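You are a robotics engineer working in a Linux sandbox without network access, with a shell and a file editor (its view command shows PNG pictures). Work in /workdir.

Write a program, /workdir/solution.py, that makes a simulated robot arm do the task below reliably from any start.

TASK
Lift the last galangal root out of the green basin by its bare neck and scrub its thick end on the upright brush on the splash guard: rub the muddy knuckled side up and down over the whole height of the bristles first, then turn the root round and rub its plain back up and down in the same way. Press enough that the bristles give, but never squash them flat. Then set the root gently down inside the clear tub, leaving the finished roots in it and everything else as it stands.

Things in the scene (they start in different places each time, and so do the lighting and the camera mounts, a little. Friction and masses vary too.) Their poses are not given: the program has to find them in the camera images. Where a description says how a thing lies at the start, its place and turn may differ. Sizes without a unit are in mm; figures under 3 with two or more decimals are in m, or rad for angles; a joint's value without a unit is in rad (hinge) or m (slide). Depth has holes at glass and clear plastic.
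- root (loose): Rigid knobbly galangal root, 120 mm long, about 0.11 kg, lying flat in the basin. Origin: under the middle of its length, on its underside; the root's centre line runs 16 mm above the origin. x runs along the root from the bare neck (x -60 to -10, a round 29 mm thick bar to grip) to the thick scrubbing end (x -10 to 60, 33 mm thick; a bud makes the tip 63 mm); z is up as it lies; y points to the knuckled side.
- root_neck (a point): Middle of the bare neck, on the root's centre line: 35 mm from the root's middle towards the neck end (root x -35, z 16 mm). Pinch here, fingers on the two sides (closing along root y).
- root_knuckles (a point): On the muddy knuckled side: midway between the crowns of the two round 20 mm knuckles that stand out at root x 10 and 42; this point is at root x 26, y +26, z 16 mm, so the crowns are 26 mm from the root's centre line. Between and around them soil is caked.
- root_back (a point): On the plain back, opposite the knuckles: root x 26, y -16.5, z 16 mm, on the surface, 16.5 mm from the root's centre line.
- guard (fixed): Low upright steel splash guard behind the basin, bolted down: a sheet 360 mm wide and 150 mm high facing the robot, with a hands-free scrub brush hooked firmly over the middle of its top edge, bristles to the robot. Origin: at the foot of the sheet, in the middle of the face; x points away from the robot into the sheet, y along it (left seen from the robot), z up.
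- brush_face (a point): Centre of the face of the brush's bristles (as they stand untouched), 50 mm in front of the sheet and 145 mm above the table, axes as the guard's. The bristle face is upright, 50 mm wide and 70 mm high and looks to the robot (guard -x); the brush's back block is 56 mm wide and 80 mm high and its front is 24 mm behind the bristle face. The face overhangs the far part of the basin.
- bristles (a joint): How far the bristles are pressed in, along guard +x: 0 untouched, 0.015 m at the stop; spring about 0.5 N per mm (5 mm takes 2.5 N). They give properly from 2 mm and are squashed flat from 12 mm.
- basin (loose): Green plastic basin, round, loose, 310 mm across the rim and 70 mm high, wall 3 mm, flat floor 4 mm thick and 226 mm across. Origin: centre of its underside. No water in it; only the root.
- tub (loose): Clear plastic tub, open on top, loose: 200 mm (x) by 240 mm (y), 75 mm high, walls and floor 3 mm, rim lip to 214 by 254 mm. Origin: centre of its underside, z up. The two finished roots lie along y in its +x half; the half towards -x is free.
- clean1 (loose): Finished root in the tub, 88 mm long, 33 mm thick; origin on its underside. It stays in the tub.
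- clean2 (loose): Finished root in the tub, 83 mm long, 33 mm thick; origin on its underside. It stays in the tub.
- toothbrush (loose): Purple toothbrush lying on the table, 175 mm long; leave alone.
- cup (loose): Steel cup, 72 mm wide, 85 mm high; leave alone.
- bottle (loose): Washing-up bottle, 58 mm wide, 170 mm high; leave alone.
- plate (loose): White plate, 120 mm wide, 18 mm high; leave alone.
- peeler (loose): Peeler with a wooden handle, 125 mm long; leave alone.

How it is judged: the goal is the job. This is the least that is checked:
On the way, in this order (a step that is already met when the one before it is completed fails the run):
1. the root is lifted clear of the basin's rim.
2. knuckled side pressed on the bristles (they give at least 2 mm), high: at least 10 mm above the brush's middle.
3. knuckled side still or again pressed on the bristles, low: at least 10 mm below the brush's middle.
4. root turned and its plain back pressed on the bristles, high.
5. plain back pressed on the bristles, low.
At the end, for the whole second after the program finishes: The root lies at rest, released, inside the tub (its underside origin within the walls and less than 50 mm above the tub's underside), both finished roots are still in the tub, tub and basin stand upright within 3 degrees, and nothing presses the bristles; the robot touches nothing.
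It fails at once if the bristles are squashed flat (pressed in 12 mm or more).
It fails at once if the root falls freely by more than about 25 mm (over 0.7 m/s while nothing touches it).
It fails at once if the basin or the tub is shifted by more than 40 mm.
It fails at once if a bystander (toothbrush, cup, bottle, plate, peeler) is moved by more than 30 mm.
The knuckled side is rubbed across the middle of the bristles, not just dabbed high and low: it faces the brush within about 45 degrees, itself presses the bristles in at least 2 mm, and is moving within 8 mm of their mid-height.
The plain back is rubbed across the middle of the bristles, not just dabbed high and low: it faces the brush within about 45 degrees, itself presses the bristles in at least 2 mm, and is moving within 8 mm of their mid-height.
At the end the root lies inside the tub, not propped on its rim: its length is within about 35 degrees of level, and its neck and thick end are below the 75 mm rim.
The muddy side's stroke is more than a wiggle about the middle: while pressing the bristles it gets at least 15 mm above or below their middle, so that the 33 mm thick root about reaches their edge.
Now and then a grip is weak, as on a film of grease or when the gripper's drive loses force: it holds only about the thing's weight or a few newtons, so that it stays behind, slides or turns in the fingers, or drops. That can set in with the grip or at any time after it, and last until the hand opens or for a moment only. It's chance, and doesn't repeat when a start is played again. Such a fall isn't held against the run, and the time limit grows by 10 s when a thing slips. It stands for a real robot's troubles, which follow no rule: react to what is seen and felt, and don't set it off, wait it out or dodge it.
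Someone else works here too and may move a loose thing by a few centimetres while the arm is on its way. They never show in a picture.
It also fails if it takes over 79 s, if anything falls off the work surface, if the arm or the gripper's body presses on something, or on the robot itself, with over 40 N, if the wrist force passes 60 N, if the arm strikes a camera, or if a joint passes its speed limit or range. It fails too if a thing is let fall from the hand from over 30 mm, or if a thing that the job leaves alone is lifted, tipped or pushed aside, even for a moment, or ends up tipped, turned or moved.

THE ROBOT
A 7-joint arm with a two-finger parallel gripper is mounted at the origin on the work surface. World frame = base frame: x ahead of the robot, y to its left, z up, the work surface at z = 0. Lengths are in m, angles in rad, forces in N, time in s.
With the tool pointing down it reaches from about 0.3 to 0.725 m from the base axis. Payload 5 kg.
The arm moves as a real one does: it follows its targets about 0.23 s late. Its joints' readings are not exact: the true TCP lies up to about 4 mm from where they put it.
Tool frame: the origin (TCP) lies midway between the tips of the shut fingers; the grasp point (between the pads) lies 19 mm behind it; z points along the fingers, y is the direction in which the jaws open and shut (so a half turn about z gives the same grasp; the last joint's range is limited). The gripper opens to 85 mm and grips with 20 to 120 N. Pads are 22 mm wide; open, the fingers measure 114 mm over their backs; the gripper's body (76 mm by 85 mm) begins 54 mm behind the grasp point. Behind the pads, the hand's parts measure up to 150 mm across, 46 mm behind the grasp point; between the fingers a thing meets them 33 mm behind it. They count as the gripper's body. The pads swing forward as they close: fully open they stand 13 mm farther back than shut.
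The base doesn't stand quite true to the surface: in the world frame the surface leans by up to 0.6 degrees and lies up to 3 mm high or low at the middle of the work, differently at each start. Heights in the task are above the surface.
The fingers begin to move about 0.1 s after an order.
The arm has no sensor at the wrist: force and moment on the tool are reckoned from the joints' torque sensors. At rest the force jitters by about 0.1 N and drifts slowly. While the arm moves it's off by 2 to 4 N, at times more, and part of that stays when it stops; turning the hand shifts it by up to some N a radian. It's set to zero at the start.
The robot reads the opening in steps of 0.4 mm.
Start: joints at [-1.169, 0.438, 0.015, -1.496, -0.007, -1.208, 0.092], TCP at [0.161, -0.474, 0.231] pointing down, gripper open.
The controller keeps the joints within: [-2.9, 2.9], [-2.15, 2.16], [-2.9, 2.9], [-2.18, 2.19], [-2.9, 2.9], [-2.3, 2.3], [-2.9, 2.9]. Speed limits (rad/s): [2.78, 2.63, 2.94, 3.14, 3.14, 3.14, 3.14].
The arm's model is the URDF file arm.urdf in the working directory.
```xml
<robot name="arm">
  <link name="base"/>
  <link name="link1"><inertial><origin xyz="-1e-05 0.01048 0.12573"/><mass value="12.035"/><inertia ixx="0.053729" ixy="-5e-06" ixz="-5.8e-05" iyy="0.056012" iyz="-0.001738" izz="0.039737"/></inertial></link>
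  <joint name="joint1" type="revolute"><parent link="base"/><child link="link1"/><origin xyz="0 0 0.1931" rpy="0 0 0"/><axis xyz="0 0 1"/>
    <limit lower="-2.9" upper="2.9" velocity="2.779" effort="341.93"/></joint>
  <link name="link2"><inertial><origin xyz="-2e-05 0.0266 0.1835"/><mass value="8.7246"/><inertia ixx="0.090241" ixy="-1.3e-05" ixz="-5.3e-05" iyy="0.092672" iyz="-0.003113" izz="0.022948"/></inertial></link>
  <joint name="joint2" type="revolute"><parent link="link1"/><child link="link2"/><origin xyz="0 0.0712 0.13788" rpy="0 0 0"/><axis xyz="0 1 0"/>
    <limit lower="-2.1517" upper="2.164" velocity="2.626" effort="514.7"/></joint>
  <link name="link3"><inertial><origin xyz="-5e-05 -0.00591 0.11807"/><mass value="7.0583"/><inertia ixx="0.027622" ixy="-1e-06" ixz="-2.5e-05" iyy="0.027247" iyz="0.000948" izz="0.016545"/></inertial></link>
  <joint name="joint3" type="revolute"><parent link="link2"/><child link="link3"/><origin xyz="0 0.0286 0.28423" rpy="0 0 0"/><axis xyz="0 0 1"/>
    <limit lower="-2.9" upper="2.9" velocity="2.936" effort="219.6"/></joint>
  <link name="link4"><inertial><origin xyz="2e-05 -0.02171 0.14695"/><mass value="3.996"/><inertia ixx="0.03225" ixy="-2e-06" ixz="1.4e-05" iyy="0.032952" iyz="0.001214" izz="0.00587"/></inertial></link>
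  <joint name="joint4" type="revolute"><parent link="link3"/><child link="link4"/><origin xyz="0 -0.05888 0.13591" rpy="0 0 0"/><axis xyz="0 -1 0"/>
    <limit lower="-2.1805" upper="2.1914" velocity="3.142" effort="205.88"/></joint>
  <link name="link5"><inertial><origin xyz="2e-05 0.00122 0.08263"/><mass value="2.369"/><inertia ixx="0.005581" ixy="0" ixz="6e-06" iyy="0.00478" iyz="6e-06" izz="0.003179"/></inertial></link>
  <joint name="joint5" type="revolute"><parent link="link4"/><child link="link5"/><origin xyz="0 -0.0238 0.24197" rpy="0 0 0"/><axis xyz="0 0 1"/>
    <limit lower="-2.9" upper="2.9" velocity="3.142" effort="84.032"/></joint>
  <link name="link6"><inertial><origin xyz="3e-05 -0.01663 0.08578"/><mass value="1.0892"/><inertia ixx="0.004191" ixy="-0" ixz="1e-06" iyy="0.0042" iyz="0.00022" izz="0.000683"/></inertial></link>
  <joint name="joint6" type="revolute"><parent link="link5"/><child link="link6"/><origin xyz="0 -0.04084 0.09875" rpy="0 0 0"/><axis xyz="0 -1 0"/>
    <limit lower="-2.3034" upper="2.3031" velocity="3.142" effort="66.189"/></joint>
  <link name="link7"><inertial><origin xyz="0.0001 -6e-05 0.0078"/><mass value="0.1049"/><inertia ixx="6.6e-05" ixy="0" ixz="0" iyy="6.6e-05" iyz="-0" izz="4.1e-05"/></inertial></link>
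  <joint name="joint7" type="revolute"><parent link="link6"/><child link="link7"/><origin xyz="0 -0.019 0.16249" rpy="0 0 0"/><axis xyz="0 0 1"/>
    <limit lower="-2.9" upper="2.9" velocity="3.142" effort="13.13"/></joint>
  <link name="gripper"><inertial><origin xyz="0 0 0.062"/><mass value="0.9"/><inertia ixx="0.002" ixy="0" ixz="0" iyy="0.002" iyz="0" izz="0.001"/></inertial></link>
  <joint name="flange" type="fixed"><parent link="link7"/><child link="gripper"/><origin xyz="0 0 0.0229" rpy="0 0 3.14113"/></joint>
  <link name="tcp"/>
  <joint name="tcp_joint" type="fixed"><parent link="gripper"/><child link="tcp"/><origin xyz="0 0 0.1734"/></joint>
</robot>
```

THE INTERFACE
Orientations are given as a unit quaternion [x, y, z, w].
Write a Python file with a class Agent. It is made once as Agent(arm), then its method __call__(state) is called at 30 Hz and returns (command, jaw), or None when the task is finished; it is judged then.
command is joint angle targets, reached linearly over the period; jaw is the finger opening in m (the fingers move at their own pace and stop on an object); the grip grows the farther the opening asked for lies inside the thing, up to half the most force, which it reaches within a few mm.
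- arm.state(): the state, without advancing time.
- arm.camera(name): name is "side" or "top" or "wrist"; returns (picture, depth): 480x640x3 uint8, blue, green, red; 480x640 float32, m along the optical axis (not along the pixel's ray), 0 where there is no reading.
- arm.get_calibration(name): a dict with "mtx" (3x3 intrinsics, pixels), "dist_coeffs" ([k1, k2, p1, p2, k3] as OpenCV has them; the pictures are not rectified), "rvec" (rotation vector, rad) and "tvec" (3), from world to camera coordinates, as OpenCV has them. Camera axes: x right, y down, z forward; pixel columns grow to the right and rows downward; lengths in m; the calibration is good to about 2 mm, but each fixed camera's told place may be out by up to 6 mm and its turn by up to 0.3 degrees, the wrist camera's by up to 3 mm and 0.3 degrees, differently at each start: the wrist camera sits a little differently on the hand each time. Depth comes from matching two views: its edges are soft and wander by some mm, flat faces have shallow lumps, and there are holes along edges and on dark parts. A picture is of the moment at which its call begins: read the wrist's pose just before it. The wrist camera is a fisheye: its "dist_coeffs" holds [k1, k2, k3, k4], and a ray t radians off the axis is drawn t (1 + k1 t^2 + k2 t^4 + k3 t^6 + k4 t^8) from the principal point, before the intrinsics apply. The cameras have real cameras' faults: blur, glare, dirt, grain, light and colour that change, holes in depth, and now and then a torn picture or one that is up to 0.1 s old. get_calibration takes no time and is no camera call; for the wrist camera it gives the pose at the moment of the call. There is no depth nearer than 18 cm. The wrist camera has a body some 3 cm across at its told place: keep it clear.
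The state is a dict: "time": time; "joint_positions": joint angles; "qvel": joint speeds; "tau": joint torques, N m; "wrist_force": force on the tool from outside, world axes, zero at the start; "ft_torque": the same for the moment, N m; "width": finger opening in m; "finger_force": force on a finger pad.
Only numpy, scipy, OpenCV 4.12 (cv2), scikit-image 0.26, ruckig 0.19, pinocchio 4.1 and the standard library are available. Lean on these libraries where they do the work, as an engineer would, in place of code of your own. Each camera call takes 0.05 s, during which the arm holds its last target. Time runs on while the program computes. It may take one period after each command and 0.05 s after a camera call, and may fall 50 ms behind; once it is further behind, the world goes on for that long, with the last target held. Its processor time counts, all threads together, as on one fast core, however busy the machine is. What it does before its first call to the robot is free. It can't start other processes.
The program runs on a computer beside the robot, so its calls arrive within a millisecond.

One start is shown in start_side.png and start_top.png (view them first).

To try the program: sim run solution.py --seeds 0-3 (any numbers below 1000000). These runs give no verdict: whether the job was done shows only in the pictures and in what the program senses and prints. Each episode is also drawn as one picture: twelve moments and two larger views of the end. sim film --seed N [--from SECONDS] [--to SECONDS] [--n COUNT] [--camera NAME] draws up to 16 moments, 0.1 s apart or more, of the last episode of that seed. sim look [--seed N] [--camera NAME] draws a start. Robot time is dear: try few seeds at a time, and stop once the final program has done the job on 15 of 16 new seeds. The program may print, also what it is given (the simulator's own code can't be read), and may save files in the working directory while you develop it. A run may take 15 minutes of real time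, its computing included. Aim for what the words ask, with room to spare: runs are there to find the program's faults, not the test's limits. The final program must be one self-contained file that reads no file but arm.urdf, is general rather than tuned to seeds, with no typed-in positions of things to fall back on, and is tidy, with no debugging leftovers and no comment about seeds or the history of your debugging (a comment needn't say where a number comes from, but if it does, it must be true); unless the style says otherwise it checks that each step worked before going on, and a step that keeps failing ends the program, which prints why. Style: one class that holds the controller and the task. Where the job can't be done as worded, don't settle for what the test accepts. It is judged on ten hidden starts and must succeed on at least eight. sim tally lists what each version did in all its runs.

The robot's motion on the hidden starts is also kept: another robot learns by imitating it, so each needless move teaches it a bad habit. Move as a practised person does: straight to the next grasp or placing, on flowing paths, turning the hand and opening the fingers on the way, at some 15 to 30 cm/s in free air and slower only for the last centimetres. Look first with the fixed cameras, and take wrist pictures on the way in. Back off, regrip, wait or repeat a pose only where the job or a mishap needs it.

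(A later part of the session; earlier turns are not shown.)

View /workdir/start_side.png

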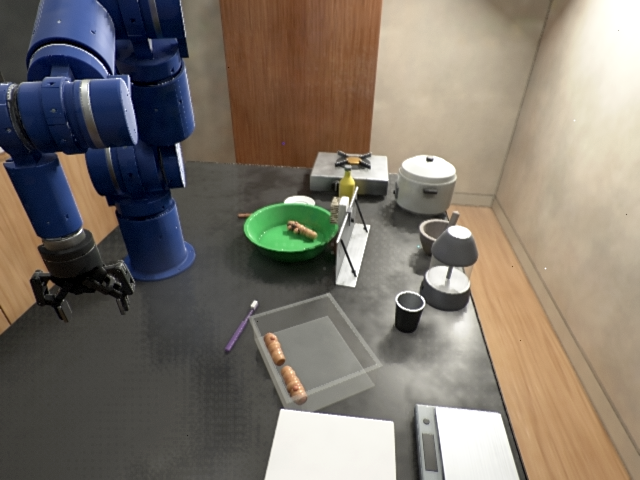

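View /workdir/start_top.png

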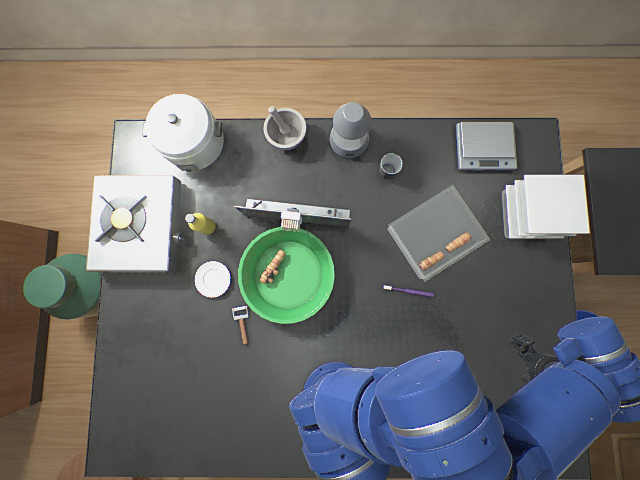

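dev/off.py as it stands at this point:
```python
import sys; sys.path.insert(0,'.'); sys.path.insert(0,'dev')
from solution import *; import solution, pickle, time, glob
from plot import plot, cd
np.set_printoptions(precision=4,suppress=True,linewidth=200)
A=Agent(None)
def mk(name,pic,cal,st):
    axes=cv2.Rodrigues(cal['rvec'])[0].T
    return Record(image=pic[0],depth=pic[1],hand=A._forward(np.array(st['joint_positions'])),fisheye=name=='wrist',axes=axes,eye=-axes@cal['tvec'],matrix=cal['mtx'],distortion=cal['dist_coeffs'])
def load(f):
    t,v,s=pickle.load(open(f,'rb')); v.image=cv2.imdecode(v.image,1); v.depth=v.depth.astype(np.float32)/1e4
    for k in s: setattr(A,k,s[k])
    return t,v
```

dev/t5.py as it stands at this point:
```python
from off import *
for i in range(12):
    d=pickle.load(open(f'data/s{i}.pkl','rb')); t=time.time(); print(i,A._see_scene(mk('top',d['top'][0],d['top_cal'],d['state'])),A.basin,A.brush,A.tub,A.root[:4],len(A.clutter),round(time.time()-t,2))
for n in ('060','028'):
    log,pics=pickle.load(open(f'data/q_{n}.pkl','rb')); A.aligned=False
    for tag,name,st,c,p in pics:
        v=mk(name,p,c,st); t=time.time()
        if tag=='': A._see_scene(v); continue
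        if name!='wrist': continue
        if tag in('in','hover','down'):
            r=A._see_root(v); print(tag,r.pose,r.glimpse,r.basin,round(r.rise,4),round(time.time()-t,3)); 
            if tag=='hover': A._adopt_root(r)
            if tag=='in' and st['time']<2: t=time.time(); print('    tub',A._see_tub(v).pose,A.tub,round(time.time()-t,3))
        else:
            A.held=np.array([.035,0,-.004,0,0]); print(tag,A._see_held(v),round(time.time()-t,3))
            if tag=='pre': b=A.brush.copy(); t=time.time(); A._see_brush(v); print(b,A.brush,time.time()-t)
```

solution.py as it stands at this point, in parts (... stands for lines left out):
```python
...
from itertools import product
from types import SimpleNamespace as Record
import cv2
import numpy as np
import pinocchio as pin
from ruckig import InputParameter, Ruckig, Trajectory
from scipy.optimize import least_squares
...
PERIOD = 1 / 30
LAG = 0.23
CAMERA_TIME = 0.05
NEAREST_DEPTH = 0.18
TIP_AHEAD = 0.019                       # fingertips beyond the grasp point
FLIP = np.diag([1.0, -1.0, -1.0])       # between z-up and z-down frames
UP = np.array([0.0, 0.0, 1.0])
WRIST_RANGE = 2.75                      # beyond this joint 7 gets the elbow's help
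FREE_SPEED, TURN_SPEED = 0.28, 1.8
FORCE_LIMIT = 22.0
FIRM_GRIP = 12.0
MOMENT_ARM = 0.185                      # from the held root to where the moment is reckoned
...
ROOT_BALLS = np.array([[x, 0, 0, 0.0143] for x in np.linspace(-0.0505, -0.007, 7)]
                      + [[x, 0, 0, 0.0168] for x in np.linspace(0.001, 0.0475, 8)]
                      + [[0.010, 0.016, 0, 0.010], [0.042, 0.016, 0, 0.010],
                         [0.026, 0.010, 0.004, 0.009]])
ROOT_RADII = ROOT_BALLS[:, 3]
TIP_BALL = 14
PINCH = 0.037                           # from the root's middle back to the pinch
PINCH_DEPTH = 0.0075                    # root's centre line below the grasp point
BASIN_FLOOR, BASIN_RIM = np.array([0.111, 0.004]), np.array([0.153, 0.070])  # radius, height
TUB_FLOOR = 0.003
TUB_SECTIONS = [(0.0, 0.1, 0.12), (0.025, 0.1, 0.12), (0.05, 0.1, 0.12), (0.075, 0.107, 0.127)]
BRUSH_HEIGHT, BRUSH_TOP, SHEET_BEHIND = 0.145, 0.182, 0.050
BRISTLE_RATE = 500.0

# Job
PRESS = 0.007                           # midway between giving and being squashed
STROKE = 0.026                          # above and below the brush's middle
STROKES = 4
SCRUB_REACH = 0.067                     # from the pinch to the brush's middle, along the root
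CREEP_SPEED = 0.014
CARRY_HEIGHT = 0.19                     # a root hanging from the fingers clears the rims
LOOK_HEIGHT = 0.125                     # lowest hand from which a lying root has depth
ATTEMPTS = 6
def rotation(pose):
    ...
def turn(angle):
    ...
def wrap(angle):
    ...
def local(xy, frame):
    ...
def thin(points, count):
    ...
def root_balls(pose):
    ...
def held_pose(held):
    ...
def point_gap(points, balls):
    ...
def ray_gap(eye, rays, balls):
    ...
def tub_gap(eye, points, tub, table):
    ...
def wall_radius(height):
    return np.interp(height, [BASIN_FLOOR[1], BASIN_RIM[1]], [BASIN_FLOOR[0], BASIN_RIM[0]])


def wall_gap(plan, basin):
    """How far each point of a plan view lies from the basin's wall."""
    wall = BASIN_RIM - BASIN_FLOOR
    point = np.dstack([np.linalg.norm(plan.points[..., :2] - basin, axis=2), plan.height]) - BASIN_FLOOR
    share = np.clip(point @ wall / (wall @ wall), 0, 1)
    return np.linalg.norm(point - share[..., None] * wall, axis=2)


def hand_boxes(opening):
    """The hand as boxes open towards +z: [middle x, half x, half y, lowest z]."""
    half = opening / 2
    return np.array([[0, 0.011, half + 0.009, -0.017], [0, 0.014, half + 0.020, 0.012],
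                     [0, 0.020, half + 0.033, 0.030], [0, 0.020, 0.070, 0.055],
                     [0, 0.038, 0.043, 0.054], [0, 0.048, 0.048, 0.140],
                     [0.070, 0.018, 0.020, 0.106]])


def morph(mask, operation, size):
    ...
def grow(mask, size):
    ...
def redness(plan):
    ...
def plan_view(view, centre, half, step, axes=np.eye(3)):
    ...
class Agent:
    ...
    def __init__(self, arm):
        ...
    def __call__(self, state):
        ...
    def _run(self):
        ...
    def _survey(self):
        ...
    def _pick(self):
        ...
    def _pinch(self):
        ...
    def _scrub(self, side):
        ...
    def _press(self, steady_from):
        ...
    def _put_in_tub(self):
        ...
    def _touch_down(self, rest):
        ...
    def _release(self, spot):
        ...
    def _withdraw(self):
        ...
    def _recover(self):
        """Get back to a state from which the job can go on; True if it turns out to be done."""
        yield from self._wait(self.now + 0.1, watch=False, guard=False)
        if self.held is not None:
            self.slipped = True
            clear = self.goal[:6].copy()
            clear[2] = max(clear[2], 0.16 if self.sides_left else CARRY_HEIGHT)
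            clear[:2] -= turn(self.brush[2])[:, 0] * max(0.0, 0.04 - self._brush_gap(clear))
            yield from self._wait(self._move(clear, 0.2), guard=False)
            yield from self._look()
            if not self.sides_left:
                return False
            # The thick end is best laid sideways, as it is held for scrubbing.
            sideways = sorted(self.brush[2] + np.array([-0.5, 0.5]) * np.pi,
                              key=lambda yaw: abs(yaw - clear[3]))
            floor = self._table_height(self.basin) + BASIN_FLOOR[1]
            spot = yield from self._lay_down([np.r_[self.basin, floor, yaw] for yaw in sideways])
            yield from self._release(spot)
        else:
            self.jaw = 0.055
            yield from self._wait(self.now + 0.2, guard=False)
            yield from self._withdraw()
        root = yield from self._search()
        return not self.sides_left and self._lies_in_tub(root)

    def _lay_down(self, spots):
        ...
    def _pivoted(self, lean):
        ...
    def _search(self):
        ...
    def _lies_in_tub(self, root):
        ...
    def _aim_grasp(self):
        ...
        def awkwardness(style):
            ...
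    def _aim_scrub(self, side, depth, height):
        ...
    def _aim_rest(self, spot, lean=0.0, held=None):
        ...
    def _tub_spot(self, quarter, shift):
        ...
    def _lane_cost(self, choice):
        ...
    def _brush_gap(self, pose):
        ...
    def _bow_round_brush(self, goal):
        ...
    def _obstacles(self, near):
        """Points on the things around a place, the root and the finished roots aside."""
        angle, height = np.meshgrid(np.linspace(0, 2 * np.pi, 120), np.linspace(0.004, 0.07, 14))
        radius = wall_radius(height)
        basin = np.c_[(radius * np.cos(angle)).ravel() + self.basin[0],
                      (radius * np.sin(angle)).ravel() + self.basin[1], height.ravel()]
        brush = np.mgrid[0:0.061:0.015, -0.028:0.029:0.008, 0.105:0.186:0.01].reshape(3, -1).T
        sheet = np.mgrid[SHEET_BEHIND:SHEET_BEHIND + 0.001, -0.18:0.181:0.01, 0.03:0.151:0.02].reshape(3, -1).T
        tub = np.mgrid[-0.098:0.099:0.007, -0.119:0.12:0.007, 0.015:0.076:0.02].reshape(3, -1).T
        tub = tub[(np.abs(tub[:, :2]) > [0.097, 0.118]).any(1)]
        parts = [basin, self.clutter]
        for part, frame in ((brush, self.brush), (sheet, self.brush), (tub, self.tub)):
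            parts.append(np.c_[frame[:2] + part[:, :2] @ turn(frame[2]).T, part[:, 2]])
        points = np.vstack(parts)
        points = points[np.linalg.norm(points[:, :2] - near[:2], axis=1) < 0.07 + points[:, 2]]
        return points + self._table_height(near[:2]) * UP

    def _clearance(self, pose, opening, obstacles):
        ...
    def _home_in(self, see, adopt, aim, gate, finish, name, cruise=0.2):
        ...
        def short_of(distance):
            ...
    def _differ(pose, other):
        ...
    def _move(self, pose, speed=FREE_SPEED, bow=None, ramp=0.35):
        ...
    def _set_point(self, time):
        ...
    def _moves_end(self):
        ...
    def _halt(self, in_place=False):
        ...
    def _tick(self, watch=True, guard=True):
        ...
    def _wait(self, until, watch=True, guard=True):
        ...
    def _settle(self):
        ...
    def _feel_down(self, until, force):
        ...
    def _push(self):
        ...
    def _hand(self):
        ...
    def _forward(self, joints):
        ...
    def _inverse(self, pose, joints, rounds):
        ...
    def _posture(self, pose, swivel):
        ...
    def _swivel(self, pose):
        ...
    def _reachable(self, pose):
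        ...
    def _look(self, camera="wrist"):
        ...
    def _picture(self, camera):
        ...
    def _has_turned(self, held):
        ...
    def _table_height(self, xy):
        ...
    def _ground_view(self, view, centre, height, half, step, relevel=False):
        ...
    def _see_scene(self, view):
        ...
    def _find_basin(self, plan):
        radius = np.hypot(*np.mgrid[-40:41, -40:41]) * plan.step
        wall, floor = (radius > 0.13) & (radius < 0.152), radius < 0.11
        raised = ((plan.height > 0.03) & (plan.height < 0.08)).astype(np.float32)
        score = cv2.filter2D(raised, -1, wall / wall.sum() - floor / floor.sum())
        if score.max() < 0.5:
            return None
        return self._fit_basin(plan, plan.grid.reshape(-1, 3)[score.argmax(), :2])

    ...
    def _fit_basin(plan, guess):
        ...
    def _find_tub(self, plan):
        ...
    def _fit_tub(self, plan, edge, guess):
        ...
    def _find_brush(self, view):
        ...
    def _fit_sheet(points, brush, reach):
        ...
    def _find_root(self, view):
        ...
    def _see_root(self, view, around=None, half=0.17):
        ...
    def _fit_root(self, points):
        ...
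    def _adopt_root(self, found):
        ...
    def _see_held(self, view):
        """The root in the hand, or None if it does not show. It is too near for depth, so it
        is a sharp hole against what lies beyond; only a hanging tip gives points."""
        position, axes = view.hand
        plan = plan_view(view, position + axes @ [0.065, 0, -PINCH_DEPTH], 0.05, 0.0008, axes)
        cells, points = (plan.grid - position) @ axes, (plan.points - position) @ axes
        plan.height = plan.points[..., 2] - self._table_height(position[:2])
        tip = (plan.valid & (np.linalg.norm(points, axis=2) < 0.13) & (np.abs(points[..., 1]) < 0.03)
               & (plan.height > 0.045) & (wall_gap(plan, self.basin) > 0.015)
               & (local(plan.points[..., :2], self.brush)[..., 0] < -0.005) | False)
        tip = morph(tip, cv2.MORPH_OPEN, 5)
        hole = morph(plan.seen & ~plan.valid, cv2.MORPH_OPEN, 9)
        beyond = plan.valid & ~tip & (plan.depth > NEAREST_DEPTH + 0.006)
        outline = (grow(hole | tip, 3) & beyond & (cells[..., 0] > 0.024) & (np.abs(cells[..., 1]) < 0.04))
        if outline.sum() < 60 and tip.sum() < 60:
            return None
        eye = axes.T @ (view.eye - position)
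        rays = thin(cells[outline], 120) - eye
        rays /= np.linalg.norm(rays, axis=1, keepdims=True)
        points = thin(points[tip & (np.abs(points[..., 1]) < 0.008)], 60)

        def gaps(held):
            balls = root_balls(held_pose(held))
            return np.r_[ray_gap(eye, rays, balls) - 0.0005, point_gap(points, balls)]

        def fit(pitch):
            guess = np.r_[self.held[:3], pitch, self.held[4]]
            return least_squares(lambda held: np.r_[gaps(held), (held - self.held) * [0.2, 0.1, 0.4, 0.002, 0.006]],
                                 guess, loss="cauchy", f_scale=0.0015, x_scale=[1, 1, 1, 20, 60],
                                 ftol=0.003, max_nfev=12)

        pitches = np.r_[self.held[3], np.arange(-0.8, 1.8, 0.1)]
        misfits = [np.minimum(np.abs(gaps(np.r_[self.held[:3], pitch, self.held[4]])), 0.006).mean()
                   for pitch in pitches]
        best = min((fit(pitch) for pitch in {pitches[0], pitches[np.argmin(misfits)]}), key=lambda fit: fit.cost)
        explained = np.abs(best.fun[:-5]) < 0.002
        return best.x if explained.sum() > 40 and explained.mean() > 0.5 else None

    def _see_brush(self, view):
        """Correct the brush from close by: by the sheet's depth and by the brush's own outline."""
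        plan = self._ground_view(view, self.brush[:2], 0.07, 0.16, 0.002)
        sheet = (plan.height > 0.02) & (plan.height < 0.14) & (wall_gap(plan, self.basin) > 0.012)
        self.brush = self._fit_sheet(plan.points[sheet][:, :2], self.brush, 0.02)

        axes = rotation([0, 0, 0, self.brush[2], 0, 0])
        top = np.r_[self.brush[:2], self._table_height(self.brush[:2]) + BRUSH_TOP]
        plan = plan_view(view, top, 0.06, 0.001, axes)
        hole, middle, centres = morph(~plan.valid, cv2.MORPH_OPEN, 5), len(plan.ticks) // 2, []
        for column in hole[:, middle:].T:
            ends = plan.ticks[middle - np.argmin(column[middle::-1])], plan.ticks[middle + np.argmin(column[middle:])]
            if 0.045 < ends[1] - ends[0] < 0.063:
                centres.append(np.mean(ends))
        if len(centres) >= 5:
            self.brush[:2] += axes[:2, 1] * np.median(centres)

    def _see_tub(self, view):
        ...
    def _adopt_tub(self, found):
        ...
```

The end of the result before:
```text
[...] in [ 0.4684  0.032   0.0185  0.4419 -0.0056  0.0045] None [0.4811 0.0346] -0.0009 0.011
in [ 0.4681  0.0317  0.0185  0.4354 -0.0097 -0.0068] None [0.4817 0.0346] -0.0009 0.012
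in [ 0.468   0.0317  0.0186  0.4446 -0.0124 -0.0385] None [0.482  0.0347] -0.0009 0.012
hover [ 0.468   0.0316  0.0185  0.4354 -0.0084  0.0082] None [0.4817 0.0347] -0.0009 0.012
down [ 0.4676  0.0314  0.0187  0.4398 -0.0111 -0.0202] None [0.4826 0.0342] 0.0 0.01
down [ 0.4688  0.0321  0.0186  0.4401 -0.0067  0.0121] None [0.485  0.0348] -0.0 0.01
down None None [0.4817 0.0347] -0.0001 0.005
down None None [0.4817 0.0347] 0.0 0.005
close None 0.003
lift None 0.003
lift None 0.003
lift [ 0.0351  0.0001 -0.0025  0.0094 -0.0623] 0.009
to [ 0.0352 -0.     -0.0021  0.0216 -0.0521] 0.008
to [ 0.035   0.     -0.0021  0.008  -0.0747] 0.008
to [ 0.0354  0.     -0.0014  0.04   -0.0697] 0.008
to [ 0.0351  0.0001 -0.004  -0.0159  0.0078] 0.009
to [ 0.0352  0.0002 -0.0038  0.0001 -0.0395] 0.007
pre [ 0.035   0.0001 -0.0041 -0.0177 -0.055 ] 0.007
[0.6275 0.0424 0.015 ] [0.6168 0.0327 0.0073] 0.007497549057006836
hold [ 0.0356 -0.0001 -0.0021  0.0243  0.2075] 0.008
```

```bash
cd /workdir; cat > dev/t6.py <<'E'
from off import *
for n in ('060','028'):
    log,pics=pickle.load(open(f'data/q_{n}.pkl','rb')); A._see_scene(mk('top',pics[0][4],pics[0][3],pics[0][2]))
    for k in (0,7,9):
        tag,name,st,c,p=pics[k]; v=mk(name,p,c,st); plan=A._ground_view(v,A.basin,.03,.18,.001,True); o=[]
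        for h in np.arange(.01,.071,.01):
            P=plan.points[abs(plan.height-h)<.002][:,:2]; r=np.linalg.norm(P-A.basin,axis=1); P=thin(P[(r>.095)&(r<.17)],1000)
            f=least_squares(lambda x:np.linalg.norm(P-x[:2],axis=1)-x[2],[*A.basin,.13],loss='cauchy',f_scale=.002); print(name,'%.2f'%h,f.x,wall_radius(h).round(4))
E
python dev/t6.py
```

```text
top 0.01 [0.5307 0.0614 0.114 ] 0.1148
top 0.02 [0.5306 0.0611 0.1206] 0.1212
top 0.03 [0.53   0.0607 0.1252] 0.1275
top 0.04 [0.5294 0.0609 0.1298] 0.1339
top 0.05 [0.529  0.0598 0.135 ] 0.1403
top 0.06 [0.5299 0.061  0.1405] 0.1466
top 0.07 [0.5284 0.0601 0.1456] 0.153
wrist 0.01 [0.5212 0.0566 0.1162] 0.1148
wrist 0.02 [0.5213 0.0561 0.1209] 0.1212
wrist 0.03 [0.5213 0.0562 0.1256] 0.1275
wrist 0.04 [0.5214 0.0562 0.1303] 0.1339
wrist 0.05 [0.5214 0.0561 0.1346] 0.1403
wrist 0.06 [0.5214 0.056  0.1393] 0.1466
wrist 0.07 [0.5219 0.0553 0.1482] 0.153
wrist 0.01 [0.5205 0.0569 0.116 ] 0.1148
wrist 0.02 [0.5204 0.0568 0.1208] 0.1212
wrist 0.03 [0.5206 0.0568 0.1254] 0.1275
wrist 0.04 [0.5207 0.0567 0.1301] 0.1339
wrist 0.05 [0.5207 0.0566 0.1347] 0.1403
wrist 0.06 [0.5207 0.0564 0.1395] 0.1466
wrist 0.07 [0.5212 0.0566 0.1484] 0.153
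top 0.01 [0.4776 0.0297 0.1131] 0.1148
top 0.02 [0.4775 0.0292 0.1195] 0.1212
top 0.03 [0.4769 0.0295 0.1244] 0.1275
top 0.04 [0.4776 0.0294 0.129 ] 0.1339
top 0.05 [0.4776 0.0299 0.1342] 0.1403
top 0.06 [0.4784 0.0307 0.1406] 0.1466
top 0.07 [0.477  0.0308 0.1454] 0.153
wrist 0.01 [0.4765 0.0301 0.1159] 0.1148
wrist 0.02 [0.4763 0.03   0.1204] 0.1212
wrist 0.03 [0.4764 0.0298 0.1251] 0.1275
wrist 0.04 [0.4763 0.0297 0.1298] 0.1339
wrist 0.05 [0.4765 0.0297 0.1346] 0.1403
wrist 0.06 [0.4764 0.03   0.1394] 0.1466
wrist 0.07 [0.4764 0.0296 0.1483] 0.153
wrist 0.01 [0.4768 0.0303 0.1159] 0.1148
wrist 0.02 [0.4766 0.0301 0.1205] 0.1212
wrist 0.03 [0.4766 0.0302 0.1252] 0.1275
wrist 0.04 [0.4767 0.0302 0.1298] 0.1339
wrist 0.05 [0.4765 0.0301 0.1345] 0.1403
wrist 0.06 [0.4765 0.0302 0.1393] 0.1466
wrist 0.07 [0.4769 0.0301 0.1482] 0.153
```

```bash
cd /workdir; cat > dev/ed.py <<'E'
def ed(*pairs):
    s=open('/workdir/solution.py').read()
    for a,b in pairs:
        assert s.count(a)==1,(s.count(a),a)
        s=s.replace(a,b)
    open('/workdir/solution.py','w').write(s)
def between(a,b,new):
    s=open('/workdir/solution.py').read(); i=s.index(a); j=s.index(b,i)
    open('/workdir/solution.py','w').write(s[:i]+new+s[j:])
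E
cat > dev/e1.py <<'E'
from ed import *
ed(("BASIN_FLOOR, BASIN_RIM = np.array([0.111, 0.004]), np.array([0.153, 0.070])  # radius, height\n",
"BASIN_FLOOR = 0.004\nBASIN_WALL = np.array([[0.113, BASIN_FLOOR], [0.144, 0.070], [0.155, 0.070]])   # radius, height\n"),
("np.interp(height, [BASIN_FLOOR[1], BASIN_RIM[1]], [BASIN_FLOOR[0], BASIN_RIM[0]])","np.interp(height, BASIN_WALL[:2, 1], BASIN_WALL[:2, 0])"),
("""        angle, height = np.meshgrid(np.linspace(0, 2 * np.pi, 120), np.linspace(0.004, 0.07, 14))
        radius = wall_radius(height)
""","""        angle, radius = np.meshgrid(np.linspace(0, 2 * np.pi, 120), np.linspace(*BASIN_WALL[::2, 0], 18))
        height = np.interp(radius, *BASIN_WALL.T)
"""),
("(radius > 0.13) & (radius < 0.152)","(radius > 0.128) & (radius < 0.152)"))
between("    wall = BASIN_RIM - BASIN_FLOOR","\n\ndef hand_boxes","""    radius, gap = np.linalg.norm(plan.points[..., :2] - basin, axis=2), np.inf
    for start, (run, rise) in zip(BASIN_WALL, np.diff(BASIN_WALL, axis=0)):
        out, up = radius - start[0], plan.height - start[1]
        share = np.clip((out * run + up * rise) / (run ** 2 + rise ** 2), 0, 1)
        gap = np.minimum(gap, np.hypot(out - share * run, up - share * rise))
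    return gap
""")
s=open('/workdir/solution.py').read().replace('BASIN_FLOOR[1]','BASIN_FLOOR'); open('/workdir/solution.py','w').write(s)
between("        tip = (plan.valid &","    def _see_brush","""        tip = morph(plan.valid & (np.linalg.norm(points, axis=2) < 0.13) & (np.abs(points[..., 1]) < 0.03)
                    & (plan.height > 0.045) & (wall_gap(plan, self.basin) > 0.015)
                    & ~self._at_brush(plan.points), cv2.MORPH_OPEN, 5)
        hole = morph(plan.seen & ~plan.valid, cv2.MORPH_OPEN, 9)
        beyond = plan.valid & ~tip & (plan.depth > NEAREST_DEPTH + 0.006)
        outline = (grow(hole | tip, 3) & beyond & (cells[..., 0] > 0.024) & (np.abs(cells[..., 1]) < 0.04)
                   & ~self._at_brush(plan.grid))
        if outline.sum() < 45 and tip.sum() < 60:
            return None
        eye = axes.T @ (view.eye - position)
        rays = thin(cells[outline], 120) - eye
        rays /= np.linalg.norm(rays, axis=1, keepdims=True)
        points = thin(points[tip & (np.abs(points[..., 1]) < 0.008)], 60)

        def gaps(held):
            balls = root_balls(held_pose(held))
            return np.r_[ray_gap(eye, rays, balls) - 0.0005, point_gap(points, balls)]

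        def misfit(held):
            # Strays count little; the pinch's depth looks like a change of pitch, so it is kept.
            return np.r_[np.tanh(gaps(held) / 0.003), (held - self.held) * [150, 100, 2000, 1, 3]]

        guesses = [np.r_[self.held[:3], pitch, self.held[4]] for pitch in np.arange(-0.8, 1.8, 0.1)]
        guess = min([self.held] + guesses, key=lambda held: np.sum(misfit(held) ** 2))
        held = least_squares(misfit, guess, x_scale=[1, 1, 1, 20, 60], ftol=0.003, max_nfev=12).x
        explained = np.abs(gaps(held)) < 0.002
        return held if explained.sum() > 35 and explained.mean() > 0.5 else None

    def _at_brush(self, points):
        x, y = local(points[..., :2], self.brush).transpose(2, 0, 1)
        return (x > -0.008) & (np.abs(y) < 0.2)

""")
E
cd dev; python e1.py; cd ..; python dev/t5.py | tail -n +13 | grep -v "tub\|None None"
```

```text
in [ 0.5089  0.0528  0.0176 -1.1193 -0.0013 -0.059 ] None [0.521  0.0549] -0.0055 0.044
in [ 0.5078  0.0517  0.018  -1.1182  0.0059 -0.0225] None [0.5234 0.0558] -0.0053 0.038
in [ 0.5067  0.0517  0.0184 -1.1292  0.0011 -0.0083] None [0.5219 0.056 ] -0.0048 0.037
in [ 0.5056  0.0525  0.0183 -1.1267 -0.0007 -0.0361] None [0.5214 0.056 ] -0.0046 0.014
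in [ 0.5057  0.0514  0.0187 -1.1223  0.0044 -0.0193] None [0.5208 0.0563] -0.0044 0.012
in [ 0.5053  0.0518  0.0188 -1.1209  0.0085  0.0391] None [0.5207 0.0566] -0.0043 0.013
in [ 0.5055  0.0521  0.019  -1.1288 -0.0032 -0.0123] None [0.5208 0.0567] -0.0042 0.013
in [ 0.5055  0.0523  0.0191 -1.1285  0.0009 -0.0023] None [0.5211 0.0567] -0.0042 0.012
in [ 0.5056  0.0522  0.0191 -1.1247  0.0038  0.0157] None [0.5208 0.0567] -0.0042 0.011
hover [ 0.5056  0.0522  0.0192 -1.1214  0.0052  0.0127] None [0.5209 0.0566] -0.0042 0.013
down [ 0.5056  0.0521  0.019  -1.1272  0.0024  0.0135] None [0.521  0.0567] 0.0001 0.011
down [ 0.5059  0.0519  0.0192 -1.1262  0.0047 -0.0143] None [0.521  0.0567] 0.0001 0.011
close None 0.003
lift None 0.003
lift None 0.003
lift [ 0.0357  0.0007 -0.004  -0.0207 -0.0629] 0.008
to [ 0.0356  0.0006 -0.004  -0.0135 -0.0523] 0.008
to [ 0.0358  0.0006 -0.004  -0.016  -0.0492] 0.008
to [ 0.0356  0.0005 -0.004  -0.0268 -0.0584] 0.008
to [ 0.0358  0.0006 -0.004  -0.0136 -0.0464] 0.007
pre [ 0.0356  0.0006 -0.004  -0.0144 -0.0611] 0.008
[ 0.6561  0.0377 -0.0986] [ 0.6556  0.0383 -0.1142] 0.008138179779052734
hold [ 0.0336  0.0012 -0.004  -0.1333  0.    ] 0.009
in [ 0.4692  0.031   0.0186  0.4316 -0.0057 -0.0346] None [0.477  0.0288] -0.001 0.043
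in [ 0.4685  0.0313  0.0183  0.4296 -0.0105  0.0345] None [0.4767 0.0295] -0.001 0.014
in [ 0.4678  0.0316  0.0184  0.4397 -0.0047 -0.0338] None [0.4763 0.0299] -0.001 0.015
in [ 0.4681  0.0316  0.0184  0.4423 -0.0057  0.0271] None [0.4764 0.0301] -0.0009 0.012
in [ 0.4681  0.0319  0.0186  0.4369 -0.0107 -0.0074] None [0.4766 0.0301] -0.0009 0.011
in [ 0.4681  0.0317  0.0186  0.443  -0.0073 -0.0175] None [0.4767 0.0302] -0.0009 0.011
in [ 0.4681  0.0316  0.0185  0.4412 -0.0059 -0.0194] None [0.4769 0.0302] -0.0009 0.011
hover [ 0.4686  0.0319  0.0186  0.4396 -0.0065  0.0249] None [0.4769 0.0304] -0.0009 0.013
down [ 0.4685  0.0318  0.0186  0.4394 -0.0086  0.0051] None [0.477  0.0302] -0.0 0.013
down [ 0.4675  0.0314  0.0185  0.4399 -0.0113  0.0224] None [0.4772 0.0303] 0.0 0.011
close None 0.004
lift None 0.004
lift None 0.003
lift [ 0.035   0.0001 -0.004  -0.0143 -0.0538] 0.007
to [ 0.0351 -0.     -0.004  -0.0078 -0.046 ] 0.011
to [ 0.0349  0.     -0.004  -0.0196 -0.0592] 0.008
to [ 0.0351 -0.     -0.004  -0.     -0.0478] 0.007
to [ 0.035  -0.     -0.004  -0.0126 -0.0357] 0.007
to [ 0.0351  0.0001 -0.004  -0.001  -0.0638] 0.007
pre [ 0.035   0.0001 -0.004  -0.014  -0.0909] 0.007
[0.6175 0.036  0.0177] [0.6168 0.0325 0.007 ] 0.00827336311340332
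hold [ 0.0355 -0.0007 -0.004   0.0303  0.    ] 0.008
```

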